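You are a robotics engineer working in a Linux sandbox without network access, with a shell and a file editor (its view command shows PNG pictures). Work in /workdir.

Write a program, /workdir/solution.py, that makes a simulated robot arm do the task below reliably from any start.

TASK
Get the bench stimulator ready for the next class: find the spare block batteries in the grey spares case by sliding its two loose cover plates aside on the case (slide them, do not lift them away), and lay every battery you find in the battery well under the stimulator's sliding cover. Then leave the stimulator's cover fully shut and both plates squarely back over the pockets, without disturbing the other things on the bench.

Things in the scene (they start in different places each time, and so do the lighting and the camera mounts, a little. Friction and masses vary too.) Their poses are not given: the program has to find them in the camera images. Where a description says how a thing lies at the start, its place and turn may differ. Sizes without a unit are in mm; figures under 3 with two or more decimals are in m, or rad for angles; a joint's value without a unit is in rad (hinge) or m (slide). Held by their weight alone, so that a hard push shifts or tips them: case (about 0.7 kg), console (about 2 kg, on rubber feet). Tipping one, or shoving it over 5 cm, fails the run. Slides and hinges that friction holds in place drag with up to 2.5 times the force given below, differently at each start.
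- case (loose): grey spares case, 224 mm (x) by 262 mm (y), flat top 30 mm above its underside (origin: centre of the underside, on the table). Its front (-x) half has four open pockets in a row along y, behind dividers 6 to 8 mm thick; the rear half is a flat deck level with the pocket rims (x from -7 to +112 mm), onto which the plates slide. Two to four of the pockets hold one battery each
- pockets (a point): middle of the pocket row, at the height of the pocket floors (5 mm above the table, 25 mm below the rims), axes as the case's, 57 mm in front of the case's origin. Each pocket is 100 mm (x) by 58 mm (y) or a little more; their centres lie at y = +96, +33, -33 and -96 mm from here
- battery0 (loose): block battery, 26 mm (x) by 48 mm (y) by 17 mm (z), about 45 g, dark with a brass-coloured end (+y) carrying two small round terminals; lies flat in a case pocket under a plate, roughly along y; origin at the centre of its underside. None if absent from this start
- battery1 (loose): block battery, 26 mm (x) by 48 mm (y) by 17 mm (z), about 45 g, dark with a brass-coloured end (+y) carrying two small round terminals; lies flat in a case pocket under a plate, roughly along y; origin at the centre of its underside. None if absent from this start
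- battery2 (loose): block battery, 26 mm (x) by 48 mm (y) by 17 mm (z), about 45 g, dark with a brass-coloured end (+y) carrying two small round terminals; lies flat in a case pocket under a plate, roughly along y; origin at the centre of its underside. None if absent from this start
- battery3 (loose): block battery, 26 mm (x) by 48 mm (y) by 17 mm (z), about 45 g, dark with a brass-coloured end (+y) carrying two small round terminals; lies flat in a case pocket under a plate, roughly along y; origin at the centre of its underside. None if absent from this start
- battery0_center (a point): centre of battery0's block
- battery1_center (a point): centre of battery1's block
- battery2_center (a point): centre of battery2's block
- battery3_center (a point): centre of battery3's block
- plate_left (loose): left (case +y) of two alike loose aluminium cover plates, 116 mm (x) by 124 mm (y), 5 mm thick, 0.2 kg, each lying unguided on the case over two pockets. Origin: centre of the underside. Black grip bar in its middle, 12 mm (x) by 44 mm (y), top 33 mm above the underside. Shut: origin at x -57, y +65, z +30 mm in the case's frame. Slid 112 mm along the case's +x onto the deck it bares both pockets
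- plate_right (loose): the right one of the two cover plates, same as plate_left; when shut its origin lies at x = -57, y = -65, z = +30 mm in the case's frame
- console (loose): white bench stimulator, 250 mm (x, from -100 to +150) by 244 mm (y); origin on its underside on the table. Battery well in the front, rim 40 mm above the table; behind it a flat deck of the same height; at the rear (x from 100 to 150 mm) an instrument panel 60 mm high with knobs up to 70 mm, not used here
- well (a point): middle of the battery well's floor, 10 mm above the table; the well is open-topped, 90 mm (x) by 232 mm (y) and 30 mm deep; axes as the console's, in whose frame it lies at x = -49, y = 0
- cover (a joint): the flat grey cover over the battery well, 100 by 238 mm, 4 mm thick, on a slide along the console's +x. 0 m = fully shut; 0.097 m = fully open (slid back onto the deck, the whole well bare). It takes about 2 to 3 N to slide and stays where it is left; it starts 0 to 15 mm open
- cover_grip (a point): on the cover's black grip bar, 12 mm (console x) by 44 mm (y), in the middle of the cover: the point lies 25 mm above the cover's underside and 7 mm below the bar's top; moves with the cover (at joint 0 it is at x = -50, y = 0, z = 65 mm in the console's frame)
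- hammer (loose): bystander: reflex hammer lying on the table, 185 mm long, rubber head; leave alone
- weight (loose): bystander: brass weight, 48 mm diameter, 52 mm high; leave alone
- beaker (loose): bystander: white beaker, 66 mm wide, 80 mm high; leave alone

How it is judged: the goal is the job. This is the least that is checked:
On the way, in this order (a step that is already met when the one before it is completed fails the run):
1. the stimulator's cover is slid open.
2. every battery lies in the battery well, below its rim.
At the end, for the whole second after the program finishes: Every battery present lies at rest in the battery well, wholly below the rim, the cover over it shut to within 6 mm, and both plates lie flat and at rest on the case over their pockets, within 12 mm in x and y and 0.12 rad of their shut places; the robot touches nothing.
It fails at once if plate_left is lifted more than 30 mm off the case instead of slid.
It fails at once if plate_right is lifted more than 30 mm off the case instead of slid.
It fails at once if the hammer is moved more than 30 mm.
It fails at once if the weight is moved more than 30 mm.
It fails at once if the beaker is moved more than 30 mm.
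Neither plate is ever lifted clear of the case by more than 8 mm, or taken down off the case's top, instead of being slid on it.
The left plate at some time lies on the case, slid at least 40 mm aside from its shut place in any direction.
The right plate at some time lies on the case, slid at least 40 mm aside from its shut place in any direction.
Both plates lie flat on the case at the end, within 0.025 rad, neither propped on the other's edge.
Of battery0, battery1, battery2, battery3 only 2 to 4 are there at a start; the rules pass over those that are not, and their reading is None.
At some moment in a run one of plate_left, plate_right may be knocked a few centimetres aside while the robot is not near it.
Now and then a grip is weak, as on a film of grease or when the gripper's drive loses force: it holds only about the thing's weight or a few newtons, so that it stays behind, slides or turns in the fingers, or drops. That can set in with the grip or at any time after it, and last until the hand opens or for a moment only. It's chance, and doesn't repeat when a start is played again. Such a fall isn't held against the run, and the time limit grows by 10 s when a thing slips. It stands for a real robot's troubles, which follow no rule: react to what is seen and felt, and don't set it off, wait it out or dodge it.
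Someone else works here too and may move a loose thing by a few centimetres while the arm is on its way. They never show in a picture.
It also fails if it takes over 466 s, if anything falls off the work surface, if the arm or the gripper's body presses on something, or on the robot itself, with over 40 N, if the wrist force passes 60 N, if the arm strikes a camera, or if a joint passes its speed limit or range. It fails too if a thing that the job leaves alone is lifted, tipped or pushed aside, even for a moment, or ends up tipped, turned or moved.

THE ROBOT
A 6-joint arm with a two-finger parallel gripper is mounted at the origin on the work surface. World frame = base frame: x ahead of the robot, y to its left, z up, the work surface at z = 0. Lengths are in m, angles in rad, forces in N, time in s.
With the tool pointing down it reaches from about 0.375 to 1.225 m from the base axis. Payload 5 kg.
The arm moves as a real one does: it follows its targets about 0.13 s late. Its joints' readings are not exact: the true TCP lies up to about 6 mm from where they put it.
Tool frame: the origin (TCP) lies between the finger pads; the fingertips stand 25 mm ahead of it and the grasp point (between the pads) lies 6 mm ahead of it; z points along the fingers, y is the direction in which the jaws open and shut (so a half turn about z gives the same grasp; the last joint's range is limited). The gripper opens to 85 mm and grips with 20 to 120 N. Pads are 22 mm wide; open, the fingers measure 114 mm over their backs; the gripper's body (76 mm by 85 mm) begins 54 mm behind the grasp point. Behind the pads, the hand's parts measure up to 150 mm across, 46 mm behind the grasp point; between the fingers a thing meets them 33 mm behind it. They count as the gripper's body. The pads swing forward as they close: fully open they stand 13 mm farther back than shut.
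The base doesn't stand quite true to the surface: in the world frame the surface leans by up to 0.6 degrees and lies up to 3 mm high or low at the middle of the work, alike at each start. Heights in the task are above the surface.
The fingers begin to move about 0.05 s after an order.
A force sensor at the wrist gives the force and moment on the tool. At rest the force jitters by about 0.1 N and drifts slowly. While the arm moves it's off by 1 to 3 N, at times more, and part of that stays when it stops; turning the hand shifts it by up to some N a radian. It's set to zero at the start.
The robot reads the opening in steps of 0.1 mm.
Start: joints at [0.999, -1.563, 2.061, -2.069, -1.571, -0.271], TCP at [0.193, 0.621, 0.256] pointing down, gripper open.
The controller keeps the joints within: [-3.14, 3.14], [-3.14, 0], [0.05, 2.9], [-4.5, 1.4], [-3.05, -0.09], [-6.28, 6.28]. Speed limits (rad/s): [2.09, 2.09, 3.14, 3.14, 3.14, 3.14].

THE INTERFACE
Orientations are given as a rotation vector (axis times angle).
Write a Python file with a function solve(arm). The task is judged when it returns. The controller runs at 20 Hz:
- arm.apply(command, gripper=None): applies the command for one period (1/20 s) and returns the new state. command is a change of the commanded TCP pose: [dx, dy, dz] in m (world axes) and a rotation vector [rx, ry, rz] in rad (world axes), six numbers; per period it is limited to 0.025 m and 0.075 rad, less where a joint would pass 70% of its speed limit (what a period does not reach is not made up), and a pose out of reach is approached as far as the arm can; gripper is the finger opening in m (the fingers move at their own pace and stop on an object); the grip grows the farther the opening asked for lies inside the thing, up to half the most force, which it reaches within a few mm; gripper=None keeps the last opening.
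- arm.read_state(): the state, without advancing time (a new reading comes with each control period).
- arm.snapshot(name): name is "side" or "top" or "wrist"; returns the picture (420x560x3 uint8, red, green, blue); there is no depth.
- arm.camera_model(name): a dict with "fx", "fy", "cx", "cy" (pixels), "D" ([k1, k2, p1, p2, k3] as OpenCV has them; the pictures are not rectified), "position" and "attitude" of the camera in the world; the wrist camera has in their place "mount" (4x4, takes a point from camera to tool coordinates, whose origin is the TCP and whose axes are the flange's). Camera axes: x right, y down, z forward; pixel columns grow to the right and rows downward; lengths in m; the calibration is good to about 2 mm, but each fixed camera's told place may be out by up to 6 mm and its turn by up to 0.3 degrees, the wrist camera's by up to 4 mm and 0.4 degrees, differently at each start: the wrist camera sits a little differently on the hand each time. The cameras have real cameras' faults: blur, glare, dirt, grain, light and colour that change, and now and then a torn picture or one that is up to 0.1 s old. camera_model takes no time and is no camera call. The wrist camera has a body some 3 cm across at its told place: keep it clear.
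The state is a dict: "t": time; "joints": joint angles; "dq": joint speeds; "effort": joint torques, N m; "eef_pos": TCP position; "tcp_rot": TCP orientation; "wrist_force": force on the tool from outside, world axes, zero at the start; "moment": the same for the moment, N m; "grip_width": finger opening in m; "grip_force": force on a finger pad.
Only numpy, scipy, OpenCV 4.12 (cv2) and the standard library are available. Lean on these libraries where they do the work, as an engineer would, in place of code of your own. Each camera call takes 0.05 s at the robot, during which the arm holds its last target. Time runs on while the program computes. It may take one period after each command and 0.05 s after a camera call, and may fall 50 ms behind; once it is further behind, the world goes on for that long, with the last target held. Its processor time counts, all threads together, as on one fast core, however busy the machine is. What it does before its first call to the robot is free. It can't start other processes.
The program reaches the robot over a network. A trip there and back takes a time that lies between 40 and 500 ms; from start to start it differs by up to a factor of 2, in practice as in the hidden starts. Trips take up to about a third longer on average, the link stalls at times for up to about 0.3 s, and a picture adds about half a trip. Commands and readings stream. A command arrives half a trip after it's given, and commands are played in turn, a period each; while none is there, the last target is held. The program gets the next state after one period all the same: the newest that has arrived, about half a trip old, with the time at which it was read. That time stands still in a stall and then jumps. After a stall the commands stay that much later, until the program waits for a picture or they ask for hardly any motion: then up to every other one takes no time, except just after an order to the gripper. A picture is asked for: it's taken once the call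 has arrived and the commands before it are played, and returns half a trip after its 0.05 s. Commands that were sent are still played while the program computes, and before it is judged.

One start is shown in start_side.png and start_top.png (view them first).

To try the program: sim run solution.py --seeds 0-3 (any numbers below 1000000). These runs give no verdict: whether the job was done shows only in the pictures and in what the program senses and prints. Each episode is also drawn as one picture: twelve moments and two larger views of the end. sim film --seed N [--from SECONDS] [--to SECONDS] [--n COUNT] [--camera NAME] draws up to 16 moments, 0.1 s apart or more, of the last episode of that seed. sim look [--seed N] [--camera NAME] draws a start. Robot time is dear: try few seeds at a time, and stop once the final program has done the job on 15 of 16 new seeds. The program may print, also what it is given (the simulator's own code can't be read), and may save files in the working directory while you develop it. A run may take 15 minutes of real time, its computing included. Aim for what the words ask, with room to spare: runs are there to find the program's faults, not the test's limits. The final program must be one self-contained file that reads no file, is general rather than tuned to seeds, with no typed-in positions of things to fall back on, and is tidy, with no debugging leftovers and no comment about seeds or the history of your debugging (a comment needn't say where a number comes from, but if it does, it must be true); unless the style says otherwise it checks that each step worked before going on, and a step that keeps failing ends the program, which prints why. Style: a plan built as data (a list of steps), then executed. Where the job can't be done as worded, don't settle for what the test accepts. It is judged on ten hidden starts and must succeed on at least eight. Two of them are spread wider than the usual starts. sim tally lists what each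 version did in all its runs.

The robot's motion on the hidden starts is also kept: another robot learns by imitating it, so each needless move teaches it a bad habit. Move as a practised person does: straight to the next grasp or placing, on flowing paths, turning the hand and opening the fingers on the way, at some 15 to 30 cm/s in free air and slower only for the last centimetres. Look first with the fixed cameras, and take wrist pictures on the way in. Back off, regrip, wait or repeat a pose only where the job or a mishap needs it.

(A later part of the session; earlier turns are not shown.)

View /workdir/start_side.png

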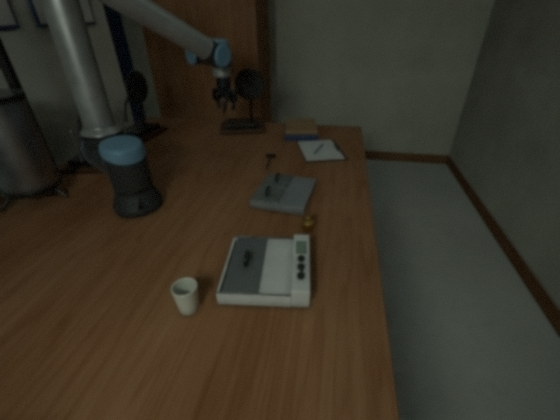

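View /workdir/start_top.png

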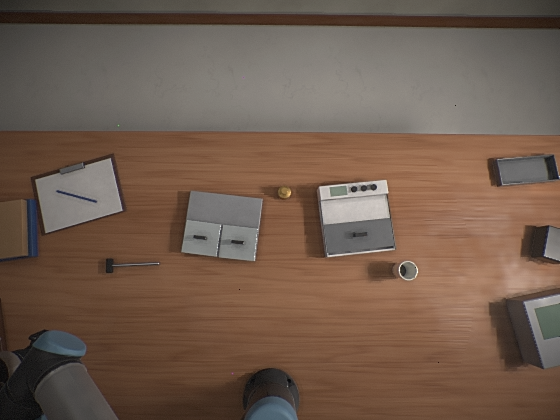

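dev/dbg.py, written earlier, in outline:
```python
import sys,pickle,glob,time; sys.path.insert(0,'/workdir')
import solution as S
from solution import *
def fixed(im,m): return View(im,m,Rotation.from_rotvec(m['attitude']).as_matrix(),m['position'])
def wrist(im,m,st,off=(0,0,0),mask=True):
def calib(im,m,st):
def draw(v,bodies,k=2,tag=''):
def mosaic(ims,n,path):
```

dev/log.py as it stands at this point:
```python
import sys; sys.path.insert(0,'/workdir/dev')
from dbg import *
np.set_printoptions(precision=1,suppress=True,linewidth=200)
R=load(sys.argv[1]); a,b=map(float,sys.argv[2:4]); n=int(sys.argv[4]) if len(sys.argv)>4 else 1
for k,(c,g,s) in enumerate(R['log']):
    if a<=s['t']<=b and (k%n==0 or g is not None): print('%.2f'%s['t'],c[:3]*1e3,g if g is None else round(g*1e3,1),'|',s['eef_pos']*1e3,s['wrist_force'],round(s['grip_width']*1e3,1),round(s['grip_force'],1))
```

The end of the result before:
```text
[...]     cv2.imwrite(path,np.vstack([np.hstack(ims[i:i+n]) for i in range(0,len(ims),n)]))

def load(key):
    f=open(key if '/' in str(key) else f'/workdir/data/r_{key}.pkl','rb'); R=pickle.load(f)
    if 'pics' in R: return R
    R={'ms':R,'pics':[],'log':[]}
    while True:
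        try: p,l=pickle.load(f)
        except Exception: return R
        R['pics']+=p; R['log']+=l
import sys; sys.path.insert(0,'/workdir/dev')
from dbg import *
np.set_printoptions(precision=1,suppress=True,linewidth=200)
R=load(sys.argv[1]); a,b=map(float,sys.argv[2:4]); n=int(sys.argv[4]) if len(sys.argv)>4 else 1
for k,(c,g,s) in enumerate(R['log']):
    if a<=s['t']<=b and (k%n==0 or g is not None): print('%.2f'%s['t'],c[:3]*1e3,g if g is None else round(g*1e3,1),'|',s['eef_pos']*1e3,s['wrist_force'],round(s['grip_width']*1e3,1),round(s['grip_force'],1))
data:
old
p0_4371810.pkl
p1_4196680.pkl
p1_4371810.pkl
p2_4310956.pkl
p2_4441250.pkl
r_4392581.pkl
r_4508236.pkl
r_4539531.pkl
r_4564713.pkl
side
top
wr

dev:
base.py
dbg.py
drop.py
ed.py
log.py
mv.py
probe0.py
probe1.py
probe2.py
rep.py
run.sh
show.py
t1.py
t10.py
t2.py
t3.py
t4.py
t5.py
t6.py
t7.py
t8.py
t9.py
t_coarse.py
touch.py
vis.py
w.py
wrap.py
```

```bash
cd /workdir && sed -n 758,825p solution.py
```

```bash
cd /workdir && sed -n 1075,1311p solution.py; sim tally
```

```text
        tool = Rotation.from_rotvec(self.state["tcp_rot"]).as_matrix()
        return View(image, model, tool @ model["mount"][:3, :3],
                    to_world(hand, -self.mount_error) + tool @ model["mount"][:3, 3])

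    def wrist_view(self, settle=3, held=None):
        """A wrist picture with the hand, and the battery it holds, blanked out."""
        view, hand = self.photograph(settle), self.measured()
        boxes = [corners(box) for box in hand_boxes(self.state["grip_width"])]
        if held is not None:
            boxes.append(np.vstack([battery_corners(held) + d for d in corners((-3, 3, -4, 4, -6, 2)) * MM]))
        return view.blanking([to_world(hand, points) for points in boxes])

    def calibrate(self):
        """Corrects the wrist camera's told place from where it sees the open pads."""
        pads, shifts = open_pads(), grid(0.007, MM)
        for _ in range(3):
            view, hand = self.photograph(settle=0), self.measured()
            guess = shifts[scan(view, [(pads, hand)], shifts @ rotation(hand).T, 1.5).argmax()]
            fit = refine(view, lambda q: [(pads, compose(hand, [*q, 0]))], guess, [0.003] * 3,
                         widths=(3, 3, 2, 2, 1.5, 1.5))
            if fit.share[0] > 0.65:
                self.mount_error = fit.q
                return
        print("The pads do not show clearly; going on with the wrist camera's told place.")


# ------------------------------------------------------------------------ grasps and placings

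def hand_clearance(pose, opening, bodies):
    """The least distance in plan from the pads, the fingers and the rest of the hand to the bodies."""
    w, tip = opening / 2, pose[2] - tip_reach(opening)
    room = np.inf
    for x0, x1, y, bottom in ((w, w + 0.008, 0.011, tip - 0.002), (w + 0.008, w + 0.0145, 0.009, tip + 0.006),
                              (0.0, 0.075, 0.020, pose[2] + 0.038), (0.0, 0.043, 0.040, pose[2] + 0.046)):
        xs, ys = (np.linspace(a, b, 2 + int((b - a) / 0.008)) for a, b in ((x0, x1), (-y, y)))
        points = np.array(list(itertools.product(np.append(-xs, xs), ys, [0.0])))
        gaps, tops = plan_gaps(to_world(pose, points), bodies)
        room = gaps[:, tops > bottom].min(initial=room)
    return room


def nearest_turn(axis, yaw):
    """The hand's yaw nearest to `yaw` at which the jaws travel along the axis."""
    return yaw + (np.arctan2(axis[1], axis[0]) - yaw + np.pi / 2) % np.pi - np.pi / 2


LEAST_ROOM = 0.001
Grasp = namedtuple("Grasp", "pose opening width room")


def choose_grasp(battery, bodies, yaw):
    """The grasp from above with most room to spare, preferring the block's middle and its short sides."""
    best, best_score = None, -np.inf
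    for axis, width in zip(rotation(battery).T, BLOCK_SIZE):
        if abs(axis[2]) > 0.6:
            continue
        middle = np.array([*battery[:2], battery[2] - 0.005 + tip_reach(width), nearest_turn(axis, yaw)])
        for along, rise, spare, aside in itertools.product(
                (0, 0.007, -0.007, 0.014, -0.014), (0, 0.005), (0.009, 0.007, 0.005, 0.003), (0, 0.002, -0.002)):
            if width > 0.04 and abs(along) > 0.01:
                continue
            cost = 0.2 * abs(along) + 0.4 * rise + 0.1 * abs(aside) + 0.002 * (width > 0.04)
            if spare - abs(aside) - cost <= best_score:
                continue
            pose, opening = compose(middle, [aside, along, rise, 0]), width + 2 * spare
            room = min(hand_clearance(pose, opening, bodies), spare - abs(aside))
            if room - cost > best_score:
                best, best_score = Grasp(pose, opening, width, room), room - cost
```

```text
        if lies_in_well(in_well) and room >= len(self.in_case) + len(self.lost):
            self.in_well.append(in_well)
        elif within(POCKET_ROW, in_case) and in_case[2] < 0.019:
            self.in_case.append(in_case)
        else:
            self.stray = battery

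    # ---- sliding

    def slide_cover(self, goal):
        """Slides the cover; before shutting it, looks from where the whole well shows."""
        robot, self.checked = self.robot, False
        aside, height = (-0.045, 0.150) if goal == COVER_SHUT else (-0.015, TRAVEL_HEIGHT)
        _, fit = self.look_at_console([self.console[4] - 0.050, aside, height, 0], BAR_OPENING)
        if goal == COVER_SHUT and not self.all_stowed():
            raise Setback("not every battery lies in the well")
        if fit.share[1] < 0.45:
            raise Setback("the cover does not show clearly")
        self.console[4] = fit.q[4]
        if self.cover_at(goal):
            return
        stop = goal - COVER_PLAY - 1.5 * MM if goal == COVER_SHUT else goal + COVER_PLAY
        grip = compose(self.console[:4], [fit.q[4] - 0.050, 0, 0.076, 0])
        end = compose(self.console[:4], [stop - 0.050, 0, 0.073, 0])
        short = end + (grip - end) * min(1, 0.008 / np.linalg.norm(grip - end))
        robot.descend(grip, 0.032)
        robot.grip(BAR_WIDTH + 2 * COVER_PLAY)
        try:
            robot.move([Leg(short, SLIDE), Leg(end, GENTLE)], force_limit=30)
        finally:
            robot.grip(BAR_OPENING)
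        self.console[4] = goal
        self.console[4] = fit_console(robot.wrist_view(settle=0), self.console, 0.03, 0.0).q[4]
        if not self.cover_at(goal):
            raise Setback(f"the cover stopped {self.console[4] / MM:.0f} mm open")

    def plate_route(self, i, goal):
        """A plate's places on its way: first square in its own lane, unless it nearly is, then along."""
        start = self.plates()[i]
        if (np.abs(start - goal)[1:] < [0.005, 0.05]).all():
            return [start, goal]
        return [start, np.array([start[0] + np.clip(goal[0] - start[0], -0.004, 0.004), *goal[1:]]), goal]

    def route_free(self, i, route):
        """Whether the plate can take the route without shoving the other one."""
        other, stations = plate_corners(self.plates()[1 - i]), [plate_corners(place) for place in route]
        touching = overlap(stations[0], other)
        return all(overlap(np.vstack(pair), other) < touching + 200 for pair in zip(stations, stations[1:]))

    def slide_plate(self, i, goals):
        robot, self.checked = self.robot, False
        self.look_at_plate(i)
        if goals is PLATES_SHUT and not self.all_stowed():
            raise Setback("a battery is still in the case")
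        route = self.plate_route(i, goals[i])
        if not self.route_free(i, route):
            print(f"The {SIDES[1 - i]} plate is in the way and goes first.")
            i = 1 - i
            self.look_at_plate(i)
            route = self.plate_route(i, goals[i])
            if not self.route_free(i, route):
                route = [route[0], np.array([route[0][0], *goals[i][1:]])]
        grip, *poses = (compose(self.case[:4], [x, y, 0.066, a]) for x, y, a in route)
        robot.descend(grip, 0.034)
        robot.grip(PLATE_GRIP, meeting=0.007)
        try:
            robot.move([Leg(pose, SLIDE, 0.012) for pose in poses], holding=True, force_limit=32, yielding=True)
        finally:
            robot.grip(BAR_OPENING)
        self.plates()[i] = route[-1]

    # ---- carrying

    def move_battery(self):
        """Takes one battery to the well, seeing first to any that fell or lies badly."""
        badly = [b for b in self.in_well if not lies_in_well(b)]
        if self.held is None:
            if self.stray is None and badly:
                self.stray = compose(self.console[:4], badly[0])
                self.in_well = [b for b in self.in_well if b is not badly[0]]
            if self.stray is not None:
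                self.pick_stray()
            elif self.lost:
                self.find_lost()
            else:
                self.pick_from_case()
        if self.held is not None:
            try:
                self.lay_down()
            except Dropped as dropped:
                self.held = None
                self.lost.append(dropped.where[:3])
                raise

    def next_in_case(self):
        """The nearest battery in the case, leaving one that is hemmed in until last."""
        def order(battery):
            bodies = self.scene() + [as_obstacle(b) for b in self.known(but=battery)]
            grasp = choose_grasp(compose(self.case[:4], battery), bodies, self.case[3])
            return grasp.room < LEAST_ROOM, np.linalg.norm(grasp.pose[:2] - self.robot.pose[:2])

        self.require_plates_clear()
        return min(self.in_case, key=order, default=None)

    def require_plates_clear(self):
        if not (self.plate_clear(0) and self.plate_clear(1)):
            raise Setback("a plate lies over a pocket")

    def pick_from_case(self):
        if self.unseen:
            self.look_over_pockets(BATTERY_OPENING)
        expected = self.next_in_case()
        if expected is None:
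            return
        self.look_at_case([expected[0], expected[1] - 0.020, TRAVEL_HEIGHT, 0], BATTERY_OPENING)
        self.require_plates_clear()
        there = [b for b in self.in_case if pocket_of(b) == pocket_of(expected)]
        if not there:
            raise Setback("the battery is not where it was")
        battery = min(there, key=lambda b: abs(b[0] - expected[0]))
        self.pick(compose(self.case[:4], battery), self.known(but=battery))
        self.in_case = [b for b in self.in_case if b is not battery]

    def pick_stray(self):
        over = choose_grasp(self.stray, self.scene(), self.case[3]).pose
        over[2] = max(TRAVEL_HEIGHT + 0.005, over[2] + 0.07)
        self.robot.fly(compose(over, [0, -0.020, 0, 0]), BATTERY_OPENING)
        battery = self.fallen_in(self.robot.wrist_view())
        if battery is None:
            self.lost.append(self.stray[:3])
            self.stray = None
            raise Setback("the fallen battery is not where it was")
        self.stray = battery
        self.pick(battery, self.known())
        self.stray = None

    def pick(self, battery, others):
        """Grasps a battery; one that stands on end or is hemmed in is only shifted, to be looked for anew."""
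        robot, bodies = self.robot, self.scene() + [as_obstacle(b) for b in others]
        grasp = choose_grasp(battery, bodies, robot.pose[3])
        if abs(rotation(battery)[2, 1]) > 0.95:
            print("A battery stands on end and is tipped over.")
            start, end = choose_push(battery, bodies, robot.pose[3])
            robot.descend(start, 0.025, 0.0)
            robot.move([Leg(end, SLIDE)], force_limit=12)
            self.lost.append(end[:3])
        elif grasp.room < LEAST_ROOM:
            print("A battery is hemmed in and is drawn clear.")
            start, shift = choose_drag(battery, bodies, robot.pose[3])
            robot.descend(raised(start, 0.003), 0.04, 0.0)
            robot.touch_down(0.008)
            robot.move([Leg(robot.pose + shift, GENTLE / 2)], force_limit=20, yielding=True)
            self.lost.append(robot.pose[:3])
        else:
            robot.descend(grasp.pose, 0.045, grasp.opening)
            robot.grip(BATTERY_GRIP, meeting=grasp.width - 0.007)
            self.held = relative(grasp.pose, battery) * [0, 1, 1, 1, 1, 1]

    def lay_down(self):
        """Carries the battery to the well and lays it beside those already there."""
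        def place(drop):
            points = battery_corners(self.held)
            y = choose_place(self.in_well, np.ptp(points[:, 1]), 1 + len(self.in_case) + len(self.lost))
            return np.array([(WELL[0] + WELL[1]) / 2 * MM, y - self.held[1], WELL[4] * MM + drop - points[:, 2].min(), 0])

        robot = self.robot
        view, _ = self.look_at_console(place(0.087) - [0, 0.012, 0, 0], None)
        if robot.empty():
            raise Dropped(robot.pose)
        self.held, slipped = held_battery(view.whole, robot.measured(), self.held)
        goal = place(0.004 if slipped else 0.002)
        width = BLOCK_SIZE[np.abs(BLOCK_SIZE - robot.state["grip_width"]).argmin()]
        # With the grip eased, a battery that meets the floor early gives way between the pads.
        robot.descend(compose(self.console[:4], goal), 0.05, width - 0.8 * MM, holding=True)
        robot.grip(width + 0.010)
        self.in_well.append(compose(goal, self.held))
        self.held = None

    def check(self):
        """Rises clear and looks at both plates."""
        if not self.look_over_pockets(BAR_OPENING).all():
            raise Setback("the plates do not show clearly")
        self.checked = self.plate_shut(0) and self.plate_shut(1) and self.all_stowed()


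# ---------------------------------------------------------------------------------- the plan

# `needs` names earlier steps whose goals must still hold; `tries` bounds how often the step may act.
Step = namedtuple("Step", "name done act needs tries", defaults=((), 6))


def make_plan(job):
    return [
        Step("find the case and the stimulator", job.located, job.locate, tries=3),
        Step("open the cover", partial(job.cover_at, COVER_OPEN), partial(job.slide_cover, COVER_OPEN)),
        Step("slide the left plate aside", partial(job.plate_clear, 0), partial(job.slide_plate, 0, PLATES_ASIDE)),
        Step("slide the right plate aside", partial(job.plate_clear, 1), partial(job.slide_plate, 1, PLATES_ASIDE)),
        Step("lay the batteries in the well", job.all_stowed, job.move_battery,
             needs=("open the cover", "slide the left plate aside", "slide the right plate aside"), tries=16),
        Step("shut the cover", partial(job.cover_at, COVER_SHUT), partial(job.slide_cover, COVER_SHUT),
             needs=("lay the batteries in the well",)),
        Step("slide the left plate back", partial(job.plate_shut, 0), partial(job.slide_plate, 0, PLATES_SHUT),
             needs=("lay the batteries in the well",)),
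        Step("slide the right plate back", partial(job.plate_shut, 1), partial(job.slide_plate, 1, PLATES_SHUT),
             needs=("lay the batteries in the well",)),
        Step("check the plates", lambda: job.checked, job.check,
             needs=("lay the batteries in the well", "slide the left plate back", "slide the right plate back")),
    ]


def execute(plan):
    """Works through the plan, going back to any step that a later one needs and that has come undone."""
    names = [step.name for step in plan]
    index, tried, why = 0, Counter(), {}
    while index < len(plan):
        step = plan[index]
        if step.done():
            index += 1
        elif undone := [name for name in step.needs if not plan[names.index(name)].done()]:
            index = names.index(undone[0])
        elif tried[step.name] == step.tries:
            print(f"Stopped: could not {step.name}: {why.get(step.name, 'it keeps coming undone')}.")
            return False
        else:
            tried[step.name] += 1
            try:
                step.act()
            except Setback as setback:
                why[step.name] = setback
                print(f"Setback in '{step.name}': {setback}.")
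    return True


def solve(arm):
    job = Job(arm)
    if execute(make_plan(job)):
        print(f"Done: {len(job.in_well)} batteries in the well, the cover and both plates shut.")
version 1, dev/probe0.py: 1 runs, on seeds 0; peak wrist force 1 N, highest fall 0 mm, largest shift of a thing to be left alone 0 mm
version 2, dev/probe1.py: 2 runs, on seeds 0-1; peak wrist force 2 N, highest fall 0 mm, largest shift of a thing to be left alone 0 mm
version 3, dev/probe2.py: 2 runs, on seeds 2-3; peak wrist force 20 N, highest fall 0 mm, largest shift of a thing to be left alone 0 mm
version 4, dev/w.py: 2 runs, on seeds 4-5; peak wrist force 11 N, highest fall 24 mm, largest shift of a thing to be left alone 0 mm
version 5, dev/w.py: 3 runs, on seeds 6-8; peak wrist force 67 N, highest fall 21 mm, largest shift of a thing to be left alone 0 mm
version 6, dev/w.py: 2 runs, on seeds 7-8; peak wrist force 22 N, highest fall 0 mm, largest shift of a thing to be left alone 0 mm
version 7, dev/w.py: 3 runs, on seeds 9-11; peak wrist force 11 N, highest fall 70 mm, largest shift of a thing to be left alone 0 mm
version 8, dev/w.py: 4 runs, on seeds 10,12-14; peak wrist force 65 N, highest fall 70 mm, largest shift of a thing to be left alone 47 mm
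The program as it stands hasn't run.
```

```bash
cd /workdir && ls -la data/old; cat > dev/grips.py <<'E'
import sys; sys.path.insert(0,'/workdir/dev')
from dbg import *
for f in sys.argv[1:]:
    R=load(f); L=R['log']; print('==',f)
    k=0
    while k<len(L):
        g=L[k][1]
        if g is not None and abs(g-BATTERY_GRIP)<1e-6 or (g is not None and .024<g<.0256 and L[k][2]['grip_width']>.03):
            j=k+1
            while j<len(L) and not (L[j][1] is not None and L[j][1]>.03): j+=1
            seg=L[k:j+6]
            print('t=%.1f'%L[k][2]['t'],' '.join(('[%.1f]'%(g*1e3) if g is not None else '')+('%.0f'%s['grip_force'] if i%2==0 else '') for i,(c,g,s) in enumerate(seg)).replace('  ',' '))
            if '-w' in f or min(s['grip_force'] for c,g,s in seg[18:50] or seg)<50: print('     w',' '.join('%.1f'%(s['grip_width']*1e3) for c,g,s in seg[::2]));  print('     z',' '.join('%.0f'%(s['eef_pos'][2]*1e3) for c,g,s in seg[::2]))
            k=j
        k+=1
E
python3 dev/grips.py data/old/r_*.pkl data/r_*.pkl 2>&1 | cut -c1-330
```

```text
total 104516
drwxr-xr-x 2 agent agent     4096 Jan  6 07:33 .
drwxr-xr-x 6 agent agent     4096 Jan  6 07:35 ..
-rw-r--r-- 1 agent agent 13732428 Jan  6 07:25 r_4164695.pkl
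-rw-r--r-- 1 agent agent  5180484 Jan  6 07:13 r_4207229.pkl
-rw-r--r-- 1 agent agent 15538713 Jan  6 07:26 r_4266261.pkl
-rw-r--r-- 1 agent agent 16359828 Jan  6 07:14 r_4296242.pkl
-rw-r--r-- 1 agent agent 24378391 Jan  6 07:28 r_4300323.pkl
-rw-r--r-- 1 agent agent 14450219 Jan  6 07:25 r_4516222.pkl
-rw-r--r-- 1 agent agent 17363998 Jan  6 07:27 r_4564713.pkl
== data/old/r_4164695.pkl
== data/old/r_4207229.pkl
== data/old/r_4266261.pkl
t=25.8 [12.0]0 0 0 0 0 0 59 60 59 59 59 59 59 59 59 59 59 59 59 [28.3]59 59 [12.0]59 59 59 59 0 0 [44.0] 0 0 0
     w 44.1 44.1 44.1 44.1 44.1 33.3 24.3 24.3 24.3 24.3 24.3 24.3 24.3 24.3 24.3 24.3 24.3 24.3 24.3 24.3 24.3 24.3 24.3 24.3 24.3 28.2 21.2 12.0 12.0 12.0
     z 64 49 43 41 40 39 40 40 40 43 53 67 80 91 98 121 127 128 128 128 128 128 128 128 128 128 128 128 128 128
t=34.7 [12.0]0 0 0 0 0 0 0 60 59 15 8 8 8 8 8 8 8 8 8 8 [25.2]8 8 8 8 8 27 25 25 25 25 25 [36.0] 25 25 25
     w 44.1 44.1 44.1 44.1 44.1 44.1 30.7 24.3 24.3 25.6 25.8 25.8 25.8 25.8 25.8 25.8 25.8 25.8 25.8 25.8 25.8 25.8 25.8 25.8 25.8 25.2 25.3 25.3 25.3 25.3 25.3 25.3 25.3 25.3
     z 55 55 39 35 33 33 33 33 33 33 36 45 61 78 95 109 116 125 128 128 128 128 128 128 128 128 126 119 107 85 74 62 53 49
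t=42.8 [12.0]0 0 0 0 0 0 58 58 58 58 58 58 58 [28.3]58 58 [12.0]58 58 58 0 0 0 0 0 0 [44.0] 0 0 0
     w 40.0 40.0 40.0 40.0 40.0 32.8 24.5 24.3 24.3 24.3 24.3 24.3 24.3 24.3 24.3 24.3 24.3 24.3 28.4 28.4 28.4 12.1 12.0 12.0 12.0 12.0 12.0
     z 62 54 47 42 40 40 40 40 42 48 59 74 77 92 118 126 128 129 129 129 129 129 129 129 128 129 129
t=50.5 [12.0]0 0 0 0 0 43 59 59 59 59 59 59 59 59 59 59 59 59 59 59 59 59 59 [25.2]59 59 59 59 59 59 27 26 26 26 26 [36.0] 26 26 26
== data/old/r_4296242.pkl
== data/old/r_4300323.pkl
t=23.9 [12.0]0 0 0 0 0 0 61 60 60 4 0 0 [29.0]0 0 [44.0] 0 0 0
     w 40.0 40.0 40.0 40.0 40.0 31.7 24.3 24.3 24.3 25.9 20.6 12.1 12.0 12.0 12.0 12.0 12.0
     z 66 54 49 42 37 37 37 37 37 41 57 73 86 100 117 126 131
t=31.1 [12.0]0 0 0 0 0 0 59 59 59 59 59 59 59 59 59 59 59 59 59 59 59 59 59 59 59 59 59 59 59 59 59 59 59 59 59 59 59 59 [25.2] 59 59 59 59 15 13 13 13 13 13 [36.0]13 13 13 
t=41.1 [12.0]0 0 0 0 0 0 61 61 60 60 60 [28.5] 60 60 [12.0] 60 [44.0]0 0 0 
     w 44.1 44.1 44.1 44.1 43.5 29.5 24.5 24.5 24.5 24.5 24.5 24.5 24.5 24.5 12.0 12.0 12.0
     z 63 55 50 46 45 45 45 45 45 48 60 72 87 105 132 132 132
t=51.4 [12.0]0 0 0 0 0 0 60 60 59 59 59 59 59 59 59 59 59 59 59 59 59 59 59 59 59 59 59 59 59 59 59 [25.2]59 59 59 59 37 26 26 26 26 26 26 [36.0] 26 26 26
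t=67.6 [12.0]0 0 0 0 0 0 61 61 11 10 10 10 10 10 10 10 10 10 10 10 10 10 10 10 10 10 10 10 10 [29.8]10 10 [12.0]10 10 10 0 [44.0]0 0 0 
     w 40.0 40.0 40.0 40.0 36.4 27.9 24.3 24.3 25.6 25.8 25.8 25.8 25.8 25.8 25.8 25.8 25.8 25.8 25.8 25.8 25.8 25.8 25.8 25.8 25.8 25.8 25.8 25.8 25.8 25.8 25.8 25.8 25.8 25.8 28.8 12.0 12.0 12.0
     z 57 50 43 39 38 38 38 38 39 45 57 66 81 100 118 127 131 132 132 132 132 132 132 132 132 132 132 132 132 132 132 132 132 132 132 132 132 132
t=79.8 [12.0]0 0 0 0 0 0 60 59 59 59 59 59 59 59 59 59 59 [16.2] 59 59 59 59 28 28 28 28 28 28 [27.0]28 28 28 28 28 0 0 [44.0] 0 0 0
     w 31.0 31.0 31.0 31.0 31.0 17.7 15.6 15.6 15.6 15.6 15.6 15.6 15.6 15.6 15.6 15.6 15.6 15.6 15.6 15.6 15.6 16.3 16.3 16.3 16.3 16.3 16.3 16.3 16.3 16.3 16.3 16.3 25.6 26.9 26.9 26.9 26.9
     z 80 68 58 52 50 50 50 50 51 61 76 89 99 115 127 132 136 137 137 137 137 136 132 122 111 95 81 68 63 59 55 52 52 52 52 53 60
t=88.2 [12.0]0 0 0 0 0 0 [29.0] 61 61 [12.0] 48 4 0 0 0 0 [44.0]0 0 0 
     w 35.0 35.0 35.0 35.0 35.0 24.2 15.6 15.6 16.0 16.8 18.1 28.9 26.5 12.8 12.0 12.0 12.0
     z 74 67 57 52 50 50 50 50 50 54 62 78 92 108 137 137 137
t=98.4 [12.0]0 0 0 0 0 59 60 59 59 59 59 59 59 59 59 59 59 59 59 59 59 59 59 59 59 59 59 59 59 [25.2] 59 59 59 59 26 26 26 26 26 26 [36.0]26 26 26 
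== data/old/r_4516222.pkl
== data/old/r_4564713.pkl
t=24.9 [12.0]0 0 0 0 0 45 60 60 60 59 59 59 [28.5]59 59 [12.0]59 59 40 0 0 0 0 0 0 [44.0] 0 0 0
     w 44.1 44.1 44.1 44.1 38.2 24.9 24.5 24.5 24.5 24.5 24.5 24.5 24.5 24.5 24.5 24.5 25.1 28.5 28.5 17.7 12.0 12.0 12.0 12.0 12.0 12.0
     z 52 46 42 40 39 39 39 39 39 40 58 73 89 104 118 118 127 127 127 127 127 127 127 127 127 127
t=40.8 [12.0]0 0 0 0 0 0 0 0 0 [44.0] 0 0 0
     w 44.1 44.1 44.1 44.1 34.4 24.5 12.1 12.0 12.0 12.0 12.0 12.0
     z 79 72 67 64 64 64 64 64 66 73 78 89
== data/r_4392581.pkl
t=25.6 [12.0]0 0 0 0 0 0 0 60 61 61 61 60 60 60 60 60 60 60 60 60 60 60 60 60 60 60 60 60 60 60 [28.3]60 60 [12.0]60 60 60 60 60 60 [44.0]0 0 0 
t=37.3 [12.0]0 0 0 0 0 0 2 59 61 61 61 61 62 62 62 62 62 62 62 62 62 62 62 62 62 62 [47.2]62 62 62 
t=45.7 [12.0]0 0 0 0 0 0 62 62 61 61 61 [50.7]61 61 [12.0]0 
     w 54.0 54.0 54.0 54.0 54.0 54.0 46.7 46.7 46.7 46.7 46.7 46.7 46.7 50.7
     z 95 80 67 56 51 48 48 48 48 51 57 57 86 135
t=48.1 [12.0]0 0 0 0 0 0 0 0 0 0 0
     w 50.7 50.7 50.7 50.7 50.7 50.7 37.4 23.6 12.1 12.0 12.0
     z 135 135 135 135 135 135 134 131 123 111 96
== data/r_4508236.pkl
t=24.7 [12.0]0 0 0 0 0 0 61 61 60 60 60 [28.5] 60 60 [12.0] 60 60 60 0 0 0 0 0 0 [44.0] 0 0 0
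     w 40.0 40.0 40.0 40.0 40.0 30.4 24.5 24.5 24.5 24.5 24.5 24.5 24.5 24.5 24.5 24.5 26.9 28.5 27.9 12.1 12.0 12.0 12.0 12.0 12.0
     z 64 51 44 39 36 36 36 36 36 40 53 64 79 90 105 116 126 129 130 131 131 131 131 131 131
t=32.9 [12.0]0 0 0 0 0 0 0 60 60 60 60 60 60 60 60 60 60 60 60 60 60 60 60 60 60 60 60 60 60 60 [25.2]60 60 60 60 60 47 27 27 27 27 27 [36.0] 27 27 0
t=43.9 [12.0]0 0 0 0 0 0 60 60 49 29 0 0 0 [29.0]0 [44.0] 0 0 0
     w 36.0 36.0 36.0 36.0 36.0 32.4 24.5 24.5 24.8 25.3 19.6 12.1 12.0 12.0 12.0 12.0 12.0
     z 72 56 47 42 37 36 36 36 37 37 57 69 82 93 107 119 128
t=51.9 [12.0]0 0 0 0 0 0 60 60 60 60 60 60 60 60 60 60 60 60 60 60 60 60 60 60 60 60 60 60 60 60 60 60 60 60 60 [25.2]60 60 60 60 60 32 26 26 26 26 26 [36.0] 26 26 0
== data/r_4539531.pkl
t=23.0 [12.0]0 0 0 0 0 0 59 59 59 59 59 59 59 59 59 59 59 59 [28.5] 59 59 [12.0] 59 59 59 0 0 0 0 [44.0] 0 0 0
     w 40.0 40.0 40.0 40.0 40.0 32.8 24.5 24.5 24.5 24.5 24.5 24.5 24.5 24.5 24.5 24.5 24.5 24.5 24.5 24.5 24.5 24.5 24.5 28.5 27.9 15.1 12.0 12.0 12.0 12.0
     z 57 48 48 38 37 37 37 37 37 41 48 70 79 100 109 121 129 131 131 131 131 131 131 131 131 131 131 131 131 131
t=31.4 [12.0]0 0 0 0 0 59 59 59 59 59 59 59 59 59 59 59 59 59 59 59 59 59 59 59 59 [25.2] 59 59 59 32 26 26 26 26 26 26 [36.0]26 26 26 
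== data/r_4564713.pkl
t=25.0 [12.0]0 0 0 0 0 0 45 60 60 60 60 60 [28.5]60 60 [12.0]60 60 60 0 0 0 0 0 0 [44.0] 0 0 0
     w 44.1 44.1 44.1 44.1 43.5 29.5 24.9 24.5 24.5 24.5 24.5 24.5 24.5 24.5 24.5 24.5 24.5 27.9 28.5 24.9 12.2 12.0 12.0 12.0 12.0 12.0
     z 56 51 41 39 39 39 39 39 40 46 58 73 89 89 115 123 127 127 127 127 127 127 127 127 127 127
t=34.2 [12.0]0 0 0 0 0 58 58 58 59 60 60 59 59 59 59 59 61 62 60 63 63 83 123 140 148 51 59 59 59 [25.2]59 59 59 59 59 59 59 59 59 59 59 59 [36.0]59 59 59 
t=42.4 [12.0]0 0 0 0 0 61 61 61 60 60 60 [28.5] 60 60 [12.0] 60 60 [44.0]0 0 0 
     w 44.1 44.1 44.1 44.1 44.1 24.5 24.5 24.5 24.5 24.5 24.5 24.5 24.5 24.5 24.5 12.0 12.0 12.0
     z 58 52 46 44 42 41 41 41 42 46 51 64 95 111 123 128 128 128
```

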